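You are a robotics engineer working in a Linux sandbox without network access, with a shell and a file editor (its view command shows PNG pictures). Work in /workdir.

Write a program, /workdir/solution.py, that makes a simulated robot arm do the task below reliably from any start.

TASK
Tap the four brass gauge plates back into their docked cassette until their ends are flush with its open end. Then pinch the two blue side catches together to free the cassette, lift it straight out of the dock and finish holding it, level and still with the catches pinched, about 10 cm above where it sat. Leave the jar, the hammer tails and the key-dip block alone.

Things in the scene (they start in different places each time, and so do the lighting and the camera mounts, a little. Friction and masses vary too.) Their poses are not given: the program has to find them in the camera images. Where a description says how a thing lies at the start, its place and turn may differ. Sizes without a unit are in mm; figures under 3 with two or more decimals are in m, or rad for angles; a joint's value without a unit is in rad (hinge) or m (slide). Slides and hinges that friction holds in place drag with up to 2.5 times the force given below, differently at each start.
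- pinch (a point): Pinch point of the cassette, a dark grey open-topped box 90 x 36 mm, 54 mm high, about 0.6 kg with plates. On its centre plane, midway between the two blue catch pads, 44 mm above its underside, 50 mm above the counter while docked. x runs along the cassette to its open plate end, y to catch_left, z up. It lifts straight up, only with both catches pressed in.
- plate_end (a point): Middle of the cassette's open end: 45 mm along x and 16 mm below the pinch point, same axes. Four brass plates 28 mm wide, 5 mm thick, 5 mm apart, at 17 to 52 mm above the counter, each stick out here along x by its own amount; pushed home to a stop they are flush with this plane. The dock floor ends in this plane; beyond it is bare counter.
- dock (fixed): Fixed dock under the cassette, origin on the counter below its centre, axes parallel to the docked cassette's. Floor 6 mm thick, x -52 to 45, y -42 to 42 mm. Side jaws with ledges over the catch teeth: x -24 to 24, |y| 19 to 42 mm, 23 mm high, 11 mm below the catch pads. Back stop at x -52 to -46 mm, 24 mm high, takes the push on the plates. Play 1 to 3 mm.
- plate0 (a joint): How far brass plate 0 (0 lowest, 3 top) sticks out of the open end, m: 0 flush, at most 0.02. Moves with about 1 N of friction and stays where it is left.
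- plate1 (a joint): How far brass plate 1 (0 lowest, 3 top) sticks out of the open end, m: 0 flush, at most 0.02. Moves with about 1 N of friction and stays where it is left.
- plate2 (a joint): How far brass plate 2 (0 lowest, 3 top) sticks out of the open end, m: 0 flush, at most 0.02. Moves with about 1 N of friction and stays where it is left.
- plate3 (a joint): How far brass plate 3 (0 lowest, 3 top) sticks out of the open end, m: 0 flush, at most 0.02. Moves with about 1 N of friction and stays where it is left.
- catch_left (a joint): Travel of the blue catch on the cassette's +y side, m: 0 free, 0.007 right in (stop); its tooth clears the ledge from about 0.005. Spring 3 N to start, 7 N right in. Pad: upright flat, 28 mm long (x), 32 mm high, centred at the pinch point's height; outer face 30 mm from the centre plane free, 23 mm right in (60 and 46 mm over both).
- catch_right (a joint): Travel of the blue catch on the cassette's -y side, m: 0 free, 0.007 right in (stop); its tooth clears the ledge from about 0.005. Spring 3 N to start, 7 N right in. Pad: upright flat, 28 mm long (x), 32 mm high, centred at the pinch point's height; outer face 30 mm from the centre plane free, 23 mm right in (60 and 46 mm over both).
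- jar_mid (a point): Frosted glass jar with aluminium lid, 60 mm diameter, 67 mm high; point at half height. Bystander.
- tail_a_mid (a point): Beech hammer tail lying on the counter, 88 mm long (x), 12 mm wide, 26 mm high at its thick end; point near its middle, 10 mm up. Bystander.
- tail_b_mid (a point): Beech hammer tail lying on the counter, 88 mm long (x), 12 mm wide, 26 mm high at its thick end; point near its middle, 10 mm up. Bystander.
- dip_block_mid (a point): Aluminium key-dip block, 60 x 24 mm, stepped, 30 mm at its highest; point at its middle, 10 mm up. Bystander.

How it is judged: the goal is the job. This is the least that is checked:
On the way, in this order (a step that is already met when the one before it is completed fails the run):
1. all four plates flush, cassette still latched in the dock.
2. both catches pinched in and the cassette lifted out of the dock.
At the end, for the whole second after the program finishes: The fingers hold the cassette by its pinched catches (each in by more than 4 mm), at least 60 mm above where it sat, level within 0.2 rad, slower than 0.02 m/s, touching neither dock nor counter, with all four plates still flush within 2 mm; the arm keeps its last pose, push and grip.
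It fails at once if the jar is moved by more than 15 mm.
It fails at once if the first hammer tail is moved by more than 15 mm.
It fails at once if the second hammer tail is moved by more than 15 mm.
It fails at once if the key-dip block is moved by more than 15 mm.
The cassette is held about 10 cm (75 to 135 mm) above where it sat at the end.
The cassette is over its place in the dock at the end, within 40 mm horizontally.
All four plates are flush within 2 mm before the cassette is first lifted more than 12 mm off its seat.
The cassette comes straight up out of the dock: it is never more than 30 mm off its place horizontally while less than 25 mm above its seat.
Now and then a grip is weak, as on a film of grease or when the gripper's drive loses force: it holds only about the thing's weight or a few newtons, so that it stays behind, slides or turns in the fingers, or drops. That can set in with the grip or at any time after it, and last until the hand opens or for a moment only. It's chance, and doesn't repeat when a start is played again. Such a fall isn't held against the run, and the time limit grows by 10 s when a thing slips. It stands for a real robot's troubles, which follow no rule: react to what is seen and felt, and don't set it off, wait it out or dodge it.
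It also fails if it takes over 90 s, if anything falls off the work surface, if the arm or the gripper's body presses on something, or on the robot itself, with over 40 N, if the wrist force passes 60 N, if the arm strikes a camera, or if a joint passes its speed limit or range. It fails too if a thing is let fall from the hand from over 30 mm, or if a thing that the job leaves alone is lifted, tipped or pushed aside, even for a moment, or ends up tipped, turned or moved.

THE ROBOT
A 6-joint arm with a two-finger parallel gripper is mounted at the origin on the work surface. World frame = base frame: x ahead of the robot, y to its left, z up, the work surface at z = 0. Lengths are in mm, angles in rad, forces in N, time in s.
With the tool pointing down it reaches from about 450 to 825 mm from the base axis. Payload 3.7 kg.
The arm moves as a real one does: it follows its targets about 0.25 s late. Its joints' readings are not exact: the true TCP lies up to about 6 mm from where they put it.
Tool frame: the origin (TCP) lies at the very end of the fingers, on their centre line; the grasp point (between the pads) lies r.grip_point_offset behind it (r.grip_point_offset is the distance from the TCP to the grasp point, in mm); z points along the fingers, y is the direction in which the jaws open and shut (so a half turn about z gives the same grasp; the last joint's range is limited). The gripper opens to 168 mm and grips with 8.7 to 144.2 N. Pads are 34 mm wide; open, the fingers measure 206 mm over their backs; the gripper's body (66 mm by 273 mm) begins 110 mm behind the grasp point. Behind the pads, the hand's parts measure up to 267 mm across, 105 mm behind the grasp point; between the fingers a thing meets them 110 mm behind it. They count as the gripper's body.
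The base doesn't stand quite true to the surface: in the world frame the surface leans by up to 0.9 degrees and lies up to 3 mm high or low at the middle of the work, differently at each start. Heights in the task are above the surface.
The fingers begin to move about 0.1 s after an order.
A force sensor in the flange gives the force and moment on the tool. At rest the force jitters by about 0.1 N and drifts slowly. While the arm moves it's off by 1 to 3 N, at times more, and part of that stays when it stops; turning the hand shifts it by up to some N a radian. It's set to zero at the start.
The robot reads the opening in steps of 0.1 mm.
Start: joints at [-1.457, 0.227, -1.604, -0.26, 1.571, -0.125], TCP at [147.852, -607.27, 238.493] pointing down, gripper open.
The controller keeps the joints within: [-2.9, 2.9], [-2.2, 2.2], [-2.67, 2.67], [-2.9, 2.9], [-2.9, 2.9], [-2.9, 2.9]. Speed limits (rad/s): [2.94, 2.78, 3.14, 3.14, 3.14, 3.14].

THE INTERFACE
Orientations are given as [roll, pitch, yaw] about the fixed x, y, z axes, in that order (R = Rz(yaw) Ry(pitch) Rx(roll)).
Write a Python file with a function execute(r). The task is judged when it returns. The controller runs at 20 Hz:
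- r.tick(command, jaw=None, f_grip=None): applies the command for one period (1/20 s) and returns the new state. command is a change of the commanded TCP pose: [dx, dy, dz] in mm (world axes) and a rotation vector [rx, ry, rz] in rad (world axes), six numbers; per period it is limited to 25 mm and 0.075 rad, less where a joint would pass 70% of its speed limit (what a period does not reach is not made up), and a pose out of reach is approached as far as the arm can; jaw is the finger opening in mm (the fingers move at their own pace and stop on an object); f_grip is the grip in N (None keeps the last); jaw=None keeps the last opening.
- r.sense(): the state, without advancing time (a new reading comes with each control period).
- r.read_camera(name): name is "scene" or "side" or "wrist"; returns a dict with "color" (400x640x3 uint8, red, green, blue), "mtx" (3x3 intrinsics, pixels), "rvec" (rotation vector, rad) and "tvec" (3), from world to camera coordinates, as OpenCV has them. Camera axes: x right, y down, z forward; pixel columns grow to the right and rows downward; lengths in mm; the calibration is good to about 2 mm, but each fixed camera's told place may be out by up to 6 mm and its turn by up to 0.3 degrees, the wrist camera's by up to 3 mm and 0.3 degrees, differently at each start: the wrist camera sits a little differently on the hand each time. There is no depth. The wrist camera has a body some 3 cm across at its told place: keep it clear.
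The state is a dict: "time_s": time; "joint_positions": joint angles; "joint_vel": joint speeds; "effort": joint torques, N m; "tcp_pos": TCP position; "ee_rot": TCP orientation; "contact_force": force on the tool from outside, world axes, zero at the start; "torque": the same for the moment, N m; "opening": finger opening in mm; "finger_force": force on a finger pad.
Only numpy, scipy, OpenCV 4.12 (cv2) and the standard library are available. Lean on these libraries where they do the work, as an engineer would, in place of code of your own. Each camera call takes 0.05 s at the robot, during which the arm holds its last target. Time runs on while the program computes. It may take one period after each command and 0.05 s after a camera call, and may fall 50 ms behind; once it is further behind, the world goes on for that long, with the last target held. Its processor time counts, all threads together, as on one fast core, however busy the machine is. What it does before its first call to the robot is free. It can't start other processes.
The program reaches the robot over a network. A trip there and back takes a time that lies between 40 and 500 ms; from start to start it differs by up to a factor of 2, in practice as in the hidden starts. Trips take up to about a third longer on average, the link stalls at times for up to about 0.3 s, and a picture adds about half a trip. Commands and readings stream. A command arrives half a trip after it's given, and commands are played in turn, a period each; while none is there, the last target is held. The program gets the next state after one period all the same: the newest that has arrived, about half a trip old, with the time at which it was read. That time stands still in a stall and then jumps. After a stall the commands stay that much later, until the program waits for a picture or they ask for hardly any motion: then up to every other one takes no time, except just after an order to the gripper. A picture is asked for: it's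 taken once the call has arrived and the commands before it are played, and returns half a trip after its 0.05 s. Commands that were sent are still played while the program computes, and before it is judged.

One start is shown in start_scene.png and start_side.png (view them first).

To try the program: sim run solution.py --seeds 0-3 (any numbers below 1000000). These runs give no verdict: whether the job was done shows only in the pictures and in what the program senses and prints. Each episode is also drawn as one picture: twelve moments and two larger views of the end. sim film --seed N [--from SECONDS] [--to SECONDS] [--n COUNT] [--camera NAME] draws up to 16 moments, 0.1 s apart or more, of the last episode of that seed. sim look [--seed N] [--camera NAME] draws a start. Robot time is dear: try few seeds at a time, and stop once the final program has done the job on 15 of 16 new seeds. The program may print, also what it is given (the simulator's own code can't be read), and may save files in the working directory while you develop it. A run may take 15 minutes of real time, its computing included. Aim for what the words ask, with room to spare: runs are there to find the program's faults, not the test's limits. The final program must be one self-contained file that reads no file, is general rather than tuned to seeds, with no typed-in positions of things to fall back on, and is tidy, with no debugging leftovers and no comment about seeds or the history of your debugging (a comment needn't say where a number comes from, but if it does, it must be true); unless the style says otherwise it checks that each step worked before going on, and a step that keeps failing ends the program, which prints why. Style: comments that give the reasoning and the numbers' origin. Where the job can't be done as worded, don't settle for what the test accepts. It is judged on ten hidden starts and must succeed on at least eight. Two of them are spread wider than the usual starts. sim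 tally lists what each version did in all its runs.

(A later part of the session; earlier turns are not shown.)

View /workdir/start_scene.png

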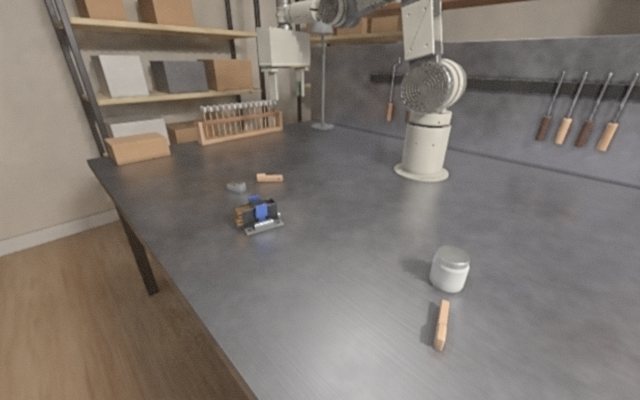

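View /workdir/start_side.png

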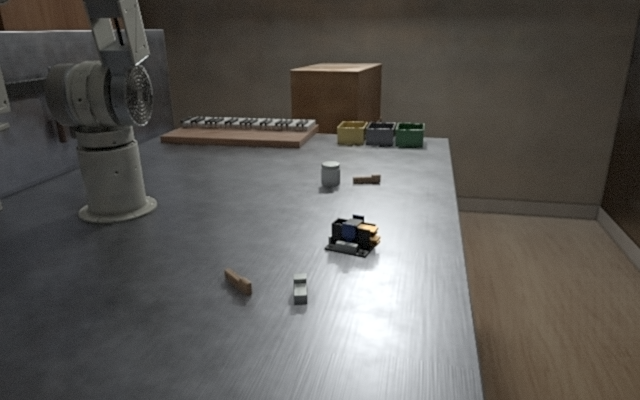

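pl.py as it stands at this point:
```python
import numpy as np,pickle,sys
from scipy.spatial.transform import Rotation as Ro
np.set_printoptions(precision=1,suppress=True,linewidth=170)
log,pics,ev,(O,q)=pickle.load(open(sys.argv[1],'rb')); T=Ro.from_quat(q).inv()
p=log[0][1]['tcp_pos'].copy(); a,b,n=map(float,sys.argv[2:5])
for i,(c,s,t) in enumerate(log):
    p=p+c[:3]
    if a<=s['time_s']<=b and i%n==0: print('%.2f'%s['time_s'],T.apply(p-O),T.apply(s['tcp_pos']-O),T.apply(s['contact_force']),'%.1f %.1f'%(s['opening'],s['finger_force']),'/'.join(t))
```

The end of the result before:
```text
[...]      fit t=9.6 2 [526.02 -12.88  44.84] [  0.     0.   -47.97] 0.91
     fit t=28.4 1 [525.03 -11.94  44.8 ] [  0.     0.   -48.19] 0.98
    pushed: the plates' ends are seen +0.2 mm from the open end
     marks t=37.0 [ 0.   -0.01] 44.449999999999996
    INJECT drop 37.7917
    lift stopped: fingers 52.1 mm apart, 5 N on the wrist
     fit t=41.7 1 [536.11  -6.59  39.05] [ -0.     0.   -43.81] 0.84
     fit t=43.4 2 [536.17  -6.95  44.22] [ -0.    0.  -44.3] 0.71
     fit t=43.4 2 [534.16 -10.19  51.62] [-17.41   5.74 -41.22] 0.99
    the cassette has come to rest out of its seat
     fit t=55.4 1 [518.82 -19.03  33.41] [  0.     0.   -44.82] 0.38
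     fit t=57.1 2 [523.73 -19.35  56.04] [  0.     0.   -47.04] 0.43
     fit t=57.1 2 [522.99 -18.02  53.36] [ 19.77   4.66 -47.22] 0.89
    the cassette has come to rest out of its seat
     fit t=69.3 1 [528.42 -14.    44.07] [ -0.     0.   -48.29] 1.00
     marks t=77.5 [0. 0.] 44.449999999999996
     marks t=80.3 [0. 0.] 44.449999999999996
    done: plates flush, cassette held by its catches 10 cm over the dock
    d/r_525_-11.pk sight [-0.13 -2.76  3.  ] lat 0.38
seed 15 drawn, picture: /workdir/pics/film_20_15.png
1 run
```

```bash
cd /workdir; python3 pl.py d/r_525_-11.pk 45 67 4; python3 pl.py d/r_586_-36.pk 52.5 58 3; python3 pl.py d/r_525_-11.pk 11 27 5
```

View /workdir/pics/film_20_15.png

```text
45.17 [ 7.4 19.7 47.8] [ 8.  19.3 48.8] [-0.8 -1.2 -0. ] 83.9 0.0 descend/move/glide/follow
45.36 [ 7.  17.6 41.3] [ 7.9 19.4 48.7] [-0.4 -0.9 -0.1] 83.9 0.0 descend/move/glide/follow
45.54 [ 6.2 13.4 28.3] [ 7.8 19.4 48.5] [-0.6 -1.2  0.2] 83.9 0.0 descend/move/glide/follow
45.77 [ 5.2  8.3 12.8] [ 7.7 19.1 45.5] [-0.8 -0.6  0.6] 83.9 0.0 descend/move/glide/follow
45.93 [ 4.4  4.1 -0.3] [ 7.  16.5 37.8] [-0.7 -0.1  0.2] 83.9 0.0 descend/move/glide/follow
46.18 [ 4.   2.  -6.7] [ 6.1 10.7 20.9] [-0.6 -0.5  0.5] 83.9 0.0 descend/move/glide/follow
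46.38 [ 4.   1.9 -7. ] [5.2 6.1 7.4] [-0.9 -0.4  0.3] 83.9 0.0 desc/descend/move/settle
46.58 [ 4.   1.9 -7. ] [ 4.6  3.1 -1.8] [-0.8 -1.  -1. ] 83.9 0.0 desc/descend/move/settle
46.78 [ 4.   1.9 -7. ] [ 4.5  2.2 -4.9] [-0.9 -0.6  0. ] 83.9 0.0 desc/descend/move/settle
46.98 [ 4.   1.9 -7. ] [ 4.5  1.9 -5.8] [-1.1 -0.9  0.3] 83.9 0.0 main/pinch/tare/hold
47.18 [ 4.   1.9 -7. ] [ 4.4  1.8 -6.2] [-1.1 -0.7  0.1] 83.9 0.0 main/pinch/tare/hold
47.38 [ 4.   1.9 -7. ] [ 4.4  1.7 -6.4] [-1.  -1.   0.4] 83.9 0.0 main/pinch/wait_jaws
47.58 [ 4.   1.9 -7. ] [ 4.4  1.6 -6.4] [-1.1 -1.2  0.4] 82.9 0.0 main/pinch/wait_jaws
47.77 [ 4.   1.9 -7. ] [ 4.4  1.7 -6.4] [-0.9 -0.8  0.7] 57.0 4.2 main/pinch/wait_jaws
47.98 [ 4.   1.9 -7. ] [ 4.5  1.8 -6.3] [-1.9  2.2  2.4] 45.7 13.8 main/pinch/hold
48.17 [ 4.   1.9 -7. ] [ 4.6  1.8 -6.3] [-1.5  2.5  2.3] 45.7 13.8 main/pinch/hold
48.35 [ 4.   1.9 -7. ] [ 4.6  1.8 -6.3] [-1.6  2.4  2.5] 45.7 13.8 main/pinch
48.56 [ 4.  2. -6.] [ 4.6  1.9 -6.3] [0.8 5.  8.5] 44.7 29.6 carry/move/glide/follow
48.77 [4.2 2.9 1.4] [ 4.6  1.9 -6.2] [0.8 4.8 8.5] 44.7 29.6 carry/move/glide/follow
48.97 [ 4.4  4.4 13. ] [ 4.7  1.9 -6.1] [0.8 2.2 4.1] 44.6 29.5 carry/move/glide/follow
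49.16 [ 4.6  5.7 24. ] [ 2.8  1.2 -3.8] [-0.3  0.2 -7.4] 44.4 29.5 carry/move/glide/follow
49.38 [ 4.7  6.4 29.7] [3.7 2.5 5.9] [-1.5 -0.4 -6.4] 44.4 29.5 carry/move/glide/follow
49.57 [ 4.7  6.5 30. ] [ 4.1  3.5 16. ] [-1.1 -1.3 -5.7] 44.4 29.5 reseat/carry/move/settle
49.77 [ 4.7  6.5 30. ] [ 4.5  4.  24.7] [-0.8 -1.6 -5.5] 44.4 29.5 reseat/carry/move/settle
49.98 [ 4.7  6.5 30. ] [ 4.8  5.3 28.5] [-1.1 -0.9 -5.7] 44.4 29.5 reseat/carry/move/settle
50.18 [ 4.7  6.5 30. ] [ 4.7  6.  29.6] [-0.9 -1.2 -5.3] 44.4 29.5 reseat/carry/move/settle
50.38 [ 1.9 -0.3 20.6] [ 4.9  6.2 30.2] [-0.5 -0.7 -5.6] 44.4 29.5 lower/reaches/glide/follow
50.58 [ 1.4 -1.5 18.6] [ 5.   6.2 30.4] [-0.9 -0.6 -5.5] 44.4 29.5 lower/reaches/glide/follow
50.78 [ 1.4 -1.5 15.3] [ 4.1  3.5 27.2] [-1.3 -0.8 -5. ] 45.8 9.8 lower/reaches/glide/follow
50.98 [ 1.4 -1.5  9.4] [ 2.2 -0.6 21. ] [-0.7 -1.  -5.9] 45.8 9.8 lower/reaches/glide/follow
51.17 [ 1.4 -1.5  2. ] [ 2.1 -1.1 18.3] [-0.5 -1.2 -5. ] 45.8 9.8 lower/reaches/glide/follow
51.38 [ 1.4 -1.5 -5.4] [ 1.8 -1.5 13.3] [-1.1 -0.3 -5.7] 45.8 9.8 lower/reaches/glide/follow
51.57 [  1.4  -1.5 -11.3] [ 1.7 -1.6  7.4] [-1.3 -0.8 -4.9] 45.8 9.8 lower/reaches/glide/follow
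51.77 [  1.4  -1.5 -14.6] [ 1.7 -1.7  0.2] [-1.5 -0.8 -3.6] 46.0 9.9 lower/reaches/glide/follow
51.98 [  1.4  -1.5 -15. ] [ 4.5 -2.  -4.9] [ -2.4 -11.   20.1] 47.2 9.8 reseat/set_down/lower/hold
52.16 [  1.4  -1.5 -15. ] [  4.6  -4.4 -10.3] [ -5.1 -20.6  18.8] 51.6 10.0 reseat/set_down/lower/hold
52.36 [  1.4  -1.5 -15. ] [  4.5  -4.8 -13.1] [ -4.1 -20.9  16.8] 55.9 10.0 reseat/set_down/lower/hold
52.58 [  1.4  -1.5 -15. ] [  4.5  -4.7 -13.8] [ -4.9 -20.5  16.6] 56.9 10.0 main/find_again/wait_jaws
52.78 [  1.4  -1.5 -15. ] [  4.3  -5.  -14.2] [-1.3 -9.6  6.4] 57.7 4.7 main/find_again/wait_jaws
52.96 [  1.4  -1.5 -15. ] [  2.4  -2.5 -14.5] [-0.7 -0.3  0.6] 82.5 0.0 main/find_again/wait_jaws
53.16 [ 1.4 -1.5  8.4] [  1.9  -2.  -14.5] [-1.2 -0.7  0.4] 93.9 0.0 find_again/pass_by/glide/follow
53.36 [ 1.4 -1.5 51.2] [  1.7  -1.9 -14.6] [-0.8 -0.9  0.7] 94.0 0.0 find_again/pass_by/glide/follow
53.57 [ 1.4 -1.5 65. ] [ 0.3 -3.  -6.4] [-1.1 -0.8 -1.1] 94.0 0.0 main/find_again/pass_by
53.77 [ 1.4 -1.5 65. ] [ 2.5 -1.3 27.8] [ 0.3 -1.   0.7] 94.0 0.0 main/find_again/pass_by
53.98 [-20.   -8.1  65. ] [ 3.7 -0.2 56.6] [-1.2 -0.   1. ] 94.0 0.0 look_from/move/glide/follow
54.16 [-41.3 -14.7  65. ] [ 2.  -1.5 62. ] [-0.7 -0.5  0.1] 95.1 0.0 find_again/look_from/move/settle
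54.38 [-41.3 -14.7  65. ] [-11.4  -6.1  63.2] [-0.1 -0.2 -0.2] 118.9 0.0 find_again/look_from/move/settle
54.58 [-41.3 -14.7  65. ] [-30.8 -11.1  66.5] [-1.2  0.   1.1] 120.0 0.0 find_again/look_from/move/settle
54.76 [-41.3 -14.7  65. ] [-37.7 -13.6  65.8] [-0.6 -0.6  0.6] 120.0 0.0 find_again/look_from/move/settle
55.42 [-41.3 -14.7  65. ] [-40.9 -14.9  65.5] [-0.6 -0.6  0.3] 120.0 0.0 main/find_again/look_from/look
55.62 [-14.4 -14.7  65. ] [-40.9 -14.9  65.5] [-0.6 -0.5  0.2] 120.0 0.0 look_from/move/glide/follow
55.82 [ 21.8 -14.7  65. ] [-40.7 -14.8  65.5] [-1.7 -0.1 -0.1] 120.0 0.0 look_from/move/glide/follow
56.02 [ 23.7 -14.7  65. ] [-21.8 -13.6  67. ] [-1.5 -0.9  0. ] 120.0 0.0 find_again/look_from/move/settle
56.21 [ 23.7 -14.7  65. ] [  4.2 -14.9  64.8] [ 0.2 -0.1 -0.3] 120.0 0.0 find_again/look_from/move/settle
56.37 [ 23.7 -14.7  65. ] [ 16.4 -15.3  64.5] [-0.4 -0.4  0.3] 120.0 0.0 find_again/look_from/move/settle
56.62 [ 23.7 -14.7  65. ] [ 22.4 -14.5  66. ] [-1.1 -0.2  0.4] 120.0 0.0 find_again/look_from/move/settle
57.26 [ 22.6 -15.1  63.9] [ 24.  -14.9  65.6] [-1.1 -0.9  0.7] 120.0 0.0 pinch/move/glide/follow
57.47 [ 15.1 -18.1  56.7] [ 24.1 -14.9  65.6] [-1.4 -0.5  0.1] 120.0 0.0 pinch/move/glide/follow
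57.67 [  7.6 -21.   49.5] [ 23.6 -14.3  64.9] [-0.5 -0.2  0.3] 98.0 0.0 pinch/move/glide/follow
57.86 [  6.5 -21.5  48.3] [ 19.2 -15.6  60.3] [-1.1  0.1  1.7] 84.3 0.0 main/pinch/move/settle
58.07 [  6.5 -21.5  48.3] [ 13.  -20.5  52.1] [-1.2 -0.9 -0.2] 83.9 0.0 main/pinch/move/settle
58.24 [  6.5 -21.5  48.3] [ 10.  -23.1  49.3] [-0.4 -1.7  0.6] 83.9 0.0 main/pinch/move/settle
58.47 [  6.5 -21.5  48.3] [  7.7 -21.7  49.2] [-0.9 -1.1  1. ] 83.9 0.0 main/pinch/move/settle
58.68 [  6.5 -21.5  48.3] [  6.8 -21.3  49.1] [-0.6 -0.9  0.3] 83.9 0.0 desc/descend/tare/hold
58.85 [  6.5 -21.4  48.1] [  6.8 -21.5  49. ] [-0.1 -0.9  0.8] 83.9 0.0 descend/move/glide/follow
59.08 [  5.9 -19.1  41.7] [  6.8 -21.7  48.9] [-0.5 -1.   0.4] 83.9 0.0 descend/move/glide/follow
59.27 [  4.8 -14.5  28.8] [  7.  -21.6  48.8] [-0.4 -1.   1. ] 83.9 0.0 descend/move/glide/follow
59.43 [ 3.5 -9.  13.5] [  7.5 -21.   46.7] [-1.1 -1.4  1.3] 83.9 0.0 descend/move/glide/follow
59.68 [ 2.4 -4.3  0.6] [  6.  -16.8  35.5] [-0.4 -0.9  2.2] 83.9 0.0 descend/move/glide/follow
59.88 [ 1.8 -2.  -5.8] [  4.5 -12.1  22.7] [-1.3 -0.7  0.6] 83.9 0.0 descend/move/glide/follow
60.07 [ 1.8 -1.9 -6.1] [ 2.7 -7.7  9. ] [-0.9 -1.1  0.3] 83.9 0.0 desc/descend/move/settle
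60.25 [ 1.8 -1.9 -6.1] [ 1.3 -4.9 -0.7] [-1.2 -0.1  0.5] 83.9 0.0 desc/descend/move/settle
60.48 [ 1.8 -1.9 -6.1] [ 2.2 -2.8 -4. ] [-0.4 -1.3  0.7] 83.9 0.0 desc/descend/move/settle
60.66 [ 1.8 -1.9 -6.1] [ 2.4 -2.3 -4.6] [-0.5 -0.7  0.4] 83.9 0.0 desc/descend/move/settle
60.88 [ 1.8 -1.9 -6.1] [ 2.3 -2.2 -5.2] [-0.9 -0.4  0.6] 83.9 0.0 main/pinch/tare/hold
61.08 [ 1.8 -1.9 -6.1] [ 2.2 -2.2 -5.4] [-0.5 -0.9  1. ] 83.9 0.0 main/pinch/wait_jaws
61.27 [ 1.8 -1.9 -6.1] [ 2.2 -2.2 -5.5] [-0.6 -0.9  0.8] 83.9 0.0 main/pinch/wait_jaws
61.48 [ 1.8 -1.9 -6.1] [ 2.2 -2.2 -5.5] [-0.7 -0.8  1. ] 64.5 0.0 main/pinch/wait_jaws
61.65 [ 1.8 -1.9 -6.1] [ 2.6 -2.5 -5.5] [-1.1 -2.4  3.7] 45.8 13.7 main/pinch/hold
61.87 [ 1.8 -1.9 -6.1] [ 2.6 -2.5 -5.5] [-0.9 -2.3  3.4] 45.8 13.7 main/pinch/hold
62.03 [ 1.8 -1.9 -6.1] [ 2.6 -2.5 -5.5] [-1.  -2.2  3.5] 45.8 13.7 main/pinch
62.27 [ 1.8 -1.9 -6.1] [ 2.7 -2.4 -5.4] [-2.8 -4.5  7.9] 44.7 29.6 main/pinch
62.48 [ 1.9 -2.5 -2.3] [ 2.7 -2.4 -5.3] [-1.7 -3.3  7. ] 44.7 29.5 carry/move/glide/follow
62.67 [ 2.2 -3.9  7.5] [ 2.7 -2.3 -5.3] [-1.7 -4.1  7.6] 44.7 29.5 carry/move/glide/follow
62.84 [ 2.6 -5.5 19.2] [ 2.2 -3.4 -5.1] [-0.4 -0.7 -1.9] 44.6 29.5 carry/move/glide/follow
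63.08 [ 2.9 -6.8 27.8] [ 1.9 -4.8  2. ] [-0.7  0.  -4.7] 44.4 29.5 carry/move/glide/follow
63.27 [ 3.  -7.1 30. ] [ 2.4 -5.1 11.9] [-1.2 -0.1 -5.1] 44.4 29.5 reseat/carry/move/settle
63.48 [ 3.  -7.1 30. ] [ 2.5 -5.6 22. ] [-0.1  0.7 -5.2] 44.4 29.5 reseat/carry/move/settle
63.68 [ 3.  -7.1 30. ] [ 2.5 -6.  27.8] [-1.5  0.2 -5.1] 44.4 29.5 reseat/carry/move/settle
63.88 [ 3.  -7.1 30. ] [ 3.1 -7.4 29.2] [-0.7 -0.3 -5.5] 44.4 29.5 reseat/carry/move/settle
64.06 [ 2.8 -6.3 28.4] [ 3.4 -7.7 29.9] [-0.6 -0.4 -5.2] 44.4 29.5 lower/reaches/glide/follow
64.28 [ 1.4 -1.5 19. ] [ 3.4 -7.5 30.3] [-0.9 -0.2 -5.7] 44.4 29.5 reseat/set_down/lower/set_jaws
64.47 [ 1.4 -1.5 17.3] [ 3.4 -7.  30.3] [-1.5 -1.1 -4.9] 44.4 29.5 lower/reaches/glide/follow
64.67 [ 1.4 -1.5 12.6] [ 2.2 -4.  23.5] [-1.  -0.4 -5.5] 45.8 9.8 lower/reaches/glide/follow
64.88 [ 1.4 -1.5  5.8] [ 2.  -2.2 19.7] [-1.  -0.6 -5.2] 45.8 9.8 lower/reaches/glide/follow
65.08 [ 1.4 -1.5 -1.8] [ 2.6 -1.4 16.8] [-0.7 -0.7 -4.7] 45.8 9.8 lower/reaches/glide/follow
65.28 [ 1.4 -1.5 -8.6] [ 2.  -1.7 10.7] [-1.4 -1.1 -4.8] 45.8 9.8 lower/reaches/glide/follow
65.47 [  1.4  -1.5 -13.3] [ 1.9 -1.8  3.6] [-1.  -0.9 -5.1] 45.8 9.8 lower/reaches/glide/follow
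65.67 [  1.4  -1.5 -15. ] [ 2.  -1.5 -2.9] [-0.6  1.  -5.1] 45.7 9.9 lower/reaches/glide/follow
65.88 [  1.4  -1.5 -15. ] [ 1.6 -1.5 -9.5] [-0.3 -0.2 -1.5] 45.7 9.8 reseat/set_down/lower/hold
66.08 [  1.4  -1.5 -15. ] [  2.5  -1.1 -11.8] [-3.3 -3.4 11.8] 45.7 10.0 reseat/set_down/lower/hold
66.26 [  1.4  -1.5 -15. ] [  3.1  -0.8 -12.2] [-7.3 -7.4 19.6] 46.2 10.1 main/find_again/wait_jaws
66.42 [  1.4  -1.5 -15. ] [  3.3  -0.7 -12.3] [-8.1 -7.3 20.8] 46.5 10.0 main/find_again/wait_jaws
66.67 [  1.4  -1.5 -15. ] [  3.5  -0.8 -12.5] [-0.2 -1.9  7.8] 57.8 3.5 main/find_again/wait_jaws
66.86 [  1.4  -1.5 -13.4] [  2.3  -1.6 -13.9] [-0.9 -0.6  0.1] 87.0 0.0 find_again/pass_by/glide/follow
52.61 [ 4.1  1.4 81.8] [ 4.6  0.8 36.2] [ 2.  -2.2 -6. ] 44.4 30.0 carry/move/glide/follow
52.77 [ 4.1  1.4 84.8] [ 4.7  0.9 49.1] [ 1.9 -1.8 -6.1] 44.4 30.0 carry/move/glide/follow
52.90 [ 4.1  1.4 85. ] [ 4.7  1.1 59.1] [ 1.7 -1.8 -6. ] 44.4 30.0 lift/carry/move/settle
53.06 [ 4.1  1.4 85. ] [ 4.5  1.2 69.1] [ 1.  -1.3 -6.3] 44.4 30.0 lift/carry/move/settle
53.17 [ 4.1  1.4 85. ] [ 4.5  1.2 75.3] [ 1.7 -1.9 -4.9] 44.4 30.0 lift/carry/move/settle
53.34 [ 4.1  1.4 85. ] [ 4.3  1.2 81. ] [ 1.6 -1.5 -5.9] 44.4 30.0 lift/carry/move/settle
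53.48 [ 4.1  1.4 85. ] [ 4.2  1.2 83.5] [ 1.4 -1.5 -5.3] 45.7 7.6 lift/carry/move/settle
53.61 [ 4.   1.4 83.2] [ 4.1  1.2 84.4] [ 1.5 -1.5 -5.3] 59.3 3.1 lower/reaches/glide/follow
53.78 [ 3.6  1.6 74.4] [ 4.1  1.2 85. ] [ 1.4 -1.3 -6. ] 44.4 29.6 lower/reaches/glide/follow
53.89 [ 3.   1.7 60.1] [ 4.1  1.2 85.2] [ 2.  -1.6 -5.8] 44.4 30.0 lower/reaches/glide/follow
54.08 [ 2.3  2.  43.9] [ 4.2  1.2 85.4] [ 1.7 -1.4 -5.9] 44.4 30.0 lower/reaches/glide/follow
54.25 [ 1.7  2.2 29.6] [ 4.9  1.3 85.7] [ 1.4 -1.1 -4.9] 44.4 30.0 lower/reaches/glide/follow
54.41 [ 1.3  2.3 20.8] [ 5.   1.4 80.2] [ 2.4 -2.  -5.3] 44.4 30.0 lower/reaches/glide/follow
54.48 [ 1.2  2.3 19. ] [ 4.3  1.5 74.6] [ 2.  -0.6 -4.6] 44.4 30.0 lift/set_down/lower/set_jaws
54.72 [ 1.2  2.3 18. ] [ 2.9  1.7 52.8] [ 1.4 -1.1 -4.9] 44.4 30.0 lower/reaches/glide/follow
54.85 [ 1.2  2.3 15.3] [ 2.1  1.8 40.1] [ 0.9 -1.9 -5.7] 44.4 30.0 lower/reaches/glide/follow
55.02 [ 1.2  2.3 11. ] [ 1.3  2.  27.8] [ 1.2 -1.5 -5. ] 45.6 8.6 lower/reaches/glide/follow
55.17 [1.2 2.3 5.8] [ 1.3  2.1 22.8] [ 2.1 -1.8 -5.7] 45.5 10.0 lower/reaches/glide/follow
55.27 [1.2 2.3 0.1] [ 1.7  2.1 21.3] [ 1.8 -1.9 -5.6] 45.5 10.0 lower/reaches/glide/follow
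55.46 [ 1.2  2.3 -5.4] [ 1.7  2.1 18.2] [ 1.8 -2.1 -5.3] 45.5 10.0 lower/reaches/glide/follow
55.60 [  1.2   2.3 -10. ] [ 1.5  2.1 14.5] [ 1.6 -1.6 -5.1] 45.5 10.0 lower/reaches/glide/follow
55.74 [  1.2   2.3 -13.3] [ 1.4  2.1 10. ] [ 1.2 -1.6 -5.2] 45.5 10.0 lower/reaches/glide/follow
55.88 [  1.2   2.3 -14.9] [1.3 2.1 5.4] [ 1.7 -1.8 -5.1] 45.5 10.0 lower/reaches/glide/follow
56.04 [  1.2   2.3 -15. ] [ 1.2  2.1 -0.7] [ 2.  -2.4 -4.3] 45.5 10.0 lift/set_down/lower/hold
56.19 [  1.2   2.3 -15. ] [ 1.2  2.1 -5.7] [ 1.9 -1.9 -5.5] 45.5 10.0 lift/set_down/lower/hold
56.34 [  1.2   2.3 -15. ] [ 1.2  2.1 -9.8] [ 1.8 -2.  -5.3] 45.5 10.0 lift/set_down/lower/hold
56.50 [  1.2   2.3 -15. ] [  1.2   2.1 -12.6] [ 1.5 -1.8 -5.1] 45.5 10.0 main/find_again/set_jaws
56.63 [  1.2   2.3 -15. ] [  1.3   2.1 -13.6] [ 1.4 -1.7 -4.7] 45.5 10.0 main/find_again/wait_jaws
56.72 [  1.2   2.3 -15. ] [  1.5   2.1 -13.7] [ 1.5 -1.9 -3.4] 45.5 10.0 main/find_again/wait_jaws
56.92 [  1.2   2.3 -15. ] [  1.7   2.2 -13.8] [ 0.6 -2.1 -0.5] 45.3 14.0 main/find_again/wait_jaws
57.12 [  1.2   2.3 -15. ] [  1.6   2.1 -14.1] [ 1.6 -2.3  0.5] 61.1 0.0 main/find_again/wait_jaws
57.23 [  1.2   2.3 -15. ] [  1.6   2.1 -14.1] [ 1.7 -1.7  0.1] 77.6 0.0 main/find_again/wait_jaws
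57.42 [ 1.2  2.3 -8.7] [  1.5   2.1 -14.2] [ 1.8 -1.7  0.9] 93.6 0.0 find_again/pass_by/glide/follow
57.54 [ 1.2  2.3 19.3] [  1.4   2.1 -14.4] [ 1.7 -1.5  0.1] 94.0 0.0 find_again/pass_by/glide/follow
57.66 [ 1.2  2.3 51.2] [  1.4   2.1 -14.4] [ 1.8 -2.   0.2] 94.0 0.0 find_again/pass_by/glide/follow
57.79 [ 1.2  2.3 65. ] [  1.4   2.1 -14.4] [ 1.9 -1.9  0.4] 94.0 0.0 find_again/pass_by/glide/follow
57.99 [ 1.2  2.3 65. ] [ -0.9   2.  -13.1] [ 1.2 -2.2 -1.9] 94.0 0.0 main/find_again/pass_by
11.19 [91.4  0.1 42.8] [91.4 -0.1 43.7] [-1.3 -1.   0.4] 0.5 0.0 descend/move/glide/follow
11.44 [91.4  0.1 35. ] [91.7 -0.1 43.6] [-1.3 -1.1  0.4] 0.5 0.0 descend/move/glide/follow
11.69 [91.4  0.1 18.4] [92.   0.1 42.8] [-1.  -0.9  0.9] 0.5 0.0 descend/move/glide/follow
11.88 [91.4  0.1 -2.3] [92.3  0.2 37.5] [-0.4 -1.   1.2] 0.5 0.0 descend/move/glide/follow
12.18 [ 91.4   0.1 -21.2] [91.9 -0.  19. ] [ 0.2 -1.   1.3] 0.5 0.0 descend/move/glide/follow
12.44 [ 91.4   0.1 -33. ] [91.8 -0.1 -1.4] [-1.1 -0.4  0.7] 0.5 0.0 descend/move/glide/follow
12.66 [ 91.4   0.1 -35. ] [ 91.7  -0.2 -17.2] [-0.8 -0.1  0.2] 0.5 0.0 desc/descend/move/settle
12.90 [ 91.4   0.1 -35. ] [ 91.6  -0.2 -29.2] [-0.6 -0.7 -0. ] 0.5 0.0 desc/descend/move/settle
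13.19 [ 91.4   0.1 -35. ] [ 91.9  -0.  -33.2] [-0.7 -1.   1.1] 0.5 0.0 desc/descend/move/settle
13.43 [ 91.4   0.1 -35. ] [ 91.8  -0.1 -34. ] [-0.7 -1.   0.7] 0.5 0.0 make_flush/push_plates/tare/hold
13.69 [ 90.8   0.1 -35. ] [ 91.8  -0.1 -34.3] [-1.1 -0.6  0.5] 0.5 0.0 push_plates/move/glide/follow
13.94 [ 85.2   0.1 -35. ] [ 91.7  -0.1 -34.4] [-0.8 -0.8  0.3] 0.5 0.0 push_plates/move/glide/follow
14.19 [ 75.9   0.1 -35. ] [ 90.6  -0.8 -35.2] [-0.7 -1.2  0.4] 0.5 0.0 push_plates/move/glide/follow
14.43 [ 67.7   0.1 -35. ] [ 86.   -0.5 -34.8] [-0.4 -0.3  0.4] 0.5 0.0 push_plates/move/glide/follow
14.69 [ 64.4   0.1 -35. ] [ 77.2  -0.2 -34.4] [ 0.9 -0.5 -0.1] 0.5 0.6 push_plates/move/glide/follow
14.94 [ 64.4   0.1 -35. ] [ 70.2  -0.4 -34.1] [ 6.3 -0.3 -1.9] 0.5 3.3 make_flush/push_plates/move/settle
15.18 [ 64.4   0.1 -35. ] [ 67.3  -0.4 -33.6] [ 8.   0.6 -1.9] 0.5 4.4 main/make_flush/push_plates/press
15.38 [ 64.1   0.1 -35. ] [ 66.5  -0.4 -33.6] [ 8.   0.5 -1.7] 0.5 4.4 main/make_flush/push_plates/press
15.68 [ 63.7   0.1 -35. ] [ 66.2  -0.4 -33.6] [ 8.6  0.5 -1.5] 0.5 4.4 main/make_flush/push_plates/press
15.94 [ 63.5   0.1 -35. ] [ 65.9  -0.5 -33.6] [ 8.5  0.6 -1.5] 0.5 4.4 main/make_flush/push_plates/press
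16.18 [ 63.2   0.1 -35. ] [ 65.6  -0.4 -33.6] [ 8.2  0.6 -1.6] 0.5 4.4 main/make_flush/push_plates/press
16.44 [ 62.9   0.1 -35. ] [ 65.3  -0.4 -33.6] [ 8.4  0.5 -1.5] 0.5 4.4 main/make_flush/push_plates/press
16.69 [ 62.6   0.1 -35. ] [ 65.1  -0.4 -33.6] [ 8.2  0.6 -1.3] 0.5 4.4 main/make_flush/push_plates/press
16.92 [ 62.3   0.1 -35. ] [ 64.8  -0.5 -33.6] [ 8.2  0.1 -1.3] 0.5 4.4 main/make_flush/push_plates/press
17.13 [ 62.1   0.1 -35. ] [ 64.5  -0.4 -33.6] [ 8.5  0.4 -1.7] 0.5 4.4 main/make_flush/push_plates/press
17.43 [ 61.8   0.1 -35. ] [ 64.2  -0.4 -33.6] [ 8.6  0.2 -1.7] 0.5 4.4 main/make_flush/push_plates/press
17.69 [ 61.5   0.1 -35. ] [ 63.9  -0.4 -33.6] [ 8.3  0.6 -2. ] 0.5 4.4 main/make_flush/push_plates/press
17.93 [ 61.2   0.1 -35. ] [ 63.7  -0.4 -33.6] [ 8.5  0.5 -1.9] 0.5 4.4 main/make_flush/push_plates/press
18.18 [ 60.9   0.1 -35. ] [ 63.4  -0.4 -33.6] [ 8.5  0.2 -1.9] 0.5 4.4 main/make_flush/push_plates/press
18.38 [ 60.7   0.1 -35. ] [ 63.2  -0.4 -33.6] [ 8.5  0.4 -1.7] 0.5 4.4 main/make_flush/push_plates/press
18.69 [ 60.4   0.1 -35. ] [ 62.8  -0.4 -33.6] [ 8.3  0.3 -1.4] 0.5 4.4 main/make_flush/push_plates/press
18.92 [ 60.1   0.1 -35. ] [ 62.6  -0.4 -33.6] [ 8.  -0.1 -1.6] 0.5 4.4 main/make_flush/push_plates/press
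19.19 [ 59.8   0.1 -35. ] [ 62.3  -0.4 -33.6] [ 7.9  0.6 -1.7] 0.5 4.4 main/make_flush/push_plates/press
19.38 [ 59.7   0.1 -35. ] [ 62.2  -0.4 -33.5] [ 9.1  0.2 -1.4] 0.5 4.8 main/make_flush/push_plates/press
19.68 [ 59.5   0.1 -35. ] [ 62.1  -0.4 -33.4] [ 9.8  0.3 -0.9] 0.5 5.3 main/make_flush/push_plates/press
19.93 [ 59.3   0.1 -35. ] [ 62.1  -0.4 -33.3] [10.5  0.7 -0.9] 0.5 5.5 main/make_flush/push_plates/press
20.18 [ 59.2   0.1 -35. ] [ 62.   -0.4 -33.2] [11.1  0.7 -0.7] 0.5 5.8 main/make_flush/push_plates/press
20.43 [ 59.2   0.1 -35. ] [ 62.   -0.4 -33. ] [11.6  0.8 -0.9] 0.5 6.2 main/make_flush/push_plates/press
20.68 [ 59.2   0.1 -35. ] [ 62.   -0.4 -33. ] [11.8  1.1 -0.8] 0.5 6.4 main/make_flush/push_plates/press
20.92 [ 59.2   0.1 -35. ] [ 62.   -0.4 -33. ] [12.2  0.5 -0.7] 0.5 6.4 main/make_flush/push_plates/press
21.17 [ 58.9   0.1 -35. ] [ 62.   -0.4 -33. ] [12.1  0.7 -0.8] 0.5 6.4 main/make_flush/push_plates/press
21.44 [ 58.6   0.1 -35. ] [ 62.   -0.4 -32.9] [12.7  1.1 -0.6] 0.5 6.6 main/make_flush/push_plates/press
21.68 [ 58.4   0.1 -35. ] [ 62.   -0.5 -32.9] [13.5  0.8 -0.9] 0.5 6.9 main/make_flush/push_plates/press
21.94 [ 58.1   0.1 -35. ] [ 62.   -0.4 -32.7] [14.3  1.6 -0.9] 0.5 7.5 main/make_flush/push_plates/press
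22.19 [ 58.2   0.1 -34.9] [ 61.9  -0.5 -32.6] [15.5  1.5 -1.2] 0.5 8.0 make_flush/push_plates/rock/follow
22.42 [ 58.6   0.1 -34.6] [ 61.9  -0.5 -32.4] [16.1  1.6 -1. ] 0.5 8.2 make_flush/push_plates/rock/follow
22.69 [ 58.7   0.1 -34.6] [ 62.   -0.4 -32. ] [14.6  0.9 -2.4] 0.5 7.7 make_flush/push_plates/rock/follow
22.94 [ 58.1   0.1 -35. ] [ 62.3  -0.5 -31.6] [15.8  1.6 -2.7] 0.5 8.4 make_flush/push_plates/rock/follow
23.18 [ 57.5   0.1 -35.4] [ 62.3  -0.6 -31.6] [19.8  3.   0.5] 0.5 10.4 make_flush/push_plates/rock/follow
23.44 [ 57.6   0.1 -35.3] [ 61.9  -0.6 -32.3] [19.1  2.6 -1.5] 0.5 10.2 make_flush/push_plates/rock/follow
23.65 [ 58.    0.1 -35.1] [ 61.7  -0.8 -32.6] [20.1  2.8 -2.8] 0.5 10.5 make_flush/push_plates/rock/follow
23.93 [ 58.1   0.1 -35. ] [ 61.7  -0.7 -32.5] [16.4  1.8 -3.2] 0.5 8.6 make_flush/push_plates/rock/follow
24.18 [ 58.1   0.1 -35. ] [ 61.8  -0.7 -32.1] [17.1  2.3 -6.3] 0.5 8.8 make_flush/push_plates/rock/hold
24.44 [ 58.1   0.1 -35. ] [ 61.9  -0.6 -32. ] [16.4  2.4 -5.3] 0.5 8.6 make_flush/push_plates/rock/hold
24.69 [ 60.4   0.1 -35. ] [ 61.9  -0.6 -32. ] [16.3  2.2 -5.1] 0.5 8.5 push_plates/pass_by/glide/follow
24.92 [ 70.1   0.1 -35. ] [ 61.9  -0.6 -32. ] [16.2  2.1 -5.6] 0.5 8.4 push_plates/pass_by/glide/follow
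25.15 [ 70.1   0.1 -35. ] [ 62.1  -0.2 -33.1] [ 1.8 -1.  -1.7] 0.5 1.6 main/make_flush/push_plates/pass_by
25.43 [70.1  0.1 -1.6] [ 68.1  -0.1 -34.5] [-1.2 -0.5  0.6] 0.5 0.0 push_plates/move/glide/follow
25.69 [70.1  0.1 41.4] [ 68.6  -1.1 -32.7] [-0.6 -1.2 -2.5] 0.5 0.0 push_plates/move/glide/follow
25.94 [70.1  0.1 43. ] [70.5  0.   1. ] [-0.4 -0.9 -1.2] 0.5 0.0 make_flush/push_plates/move/settle
26.18 [70.1  0.1 43. ] [72.3  1.2 35.1] [-0.3 -0.8  1.2] 0.5 0.0 make_flush/push_plates/move/settle
26.43 [68.9 -0.1 43. ] [70.2 -0.3 40.4] [-0.5 -0.4  0.1] 0.5 0.0 look_from/move/glide/follow
26.68 [32.1 -5.  42. ] [70.3 -0.3 42.5] [-0.7 -0.6  0.2] 0.5 0.0 look_from/move/glide/follow
26.92 [-21.7 -12.1  40.5] [66.6 -1.4 43. ] [ 0.5 -0.5  0.4] 25.0 0.0 look_from/move/glide/follow
```

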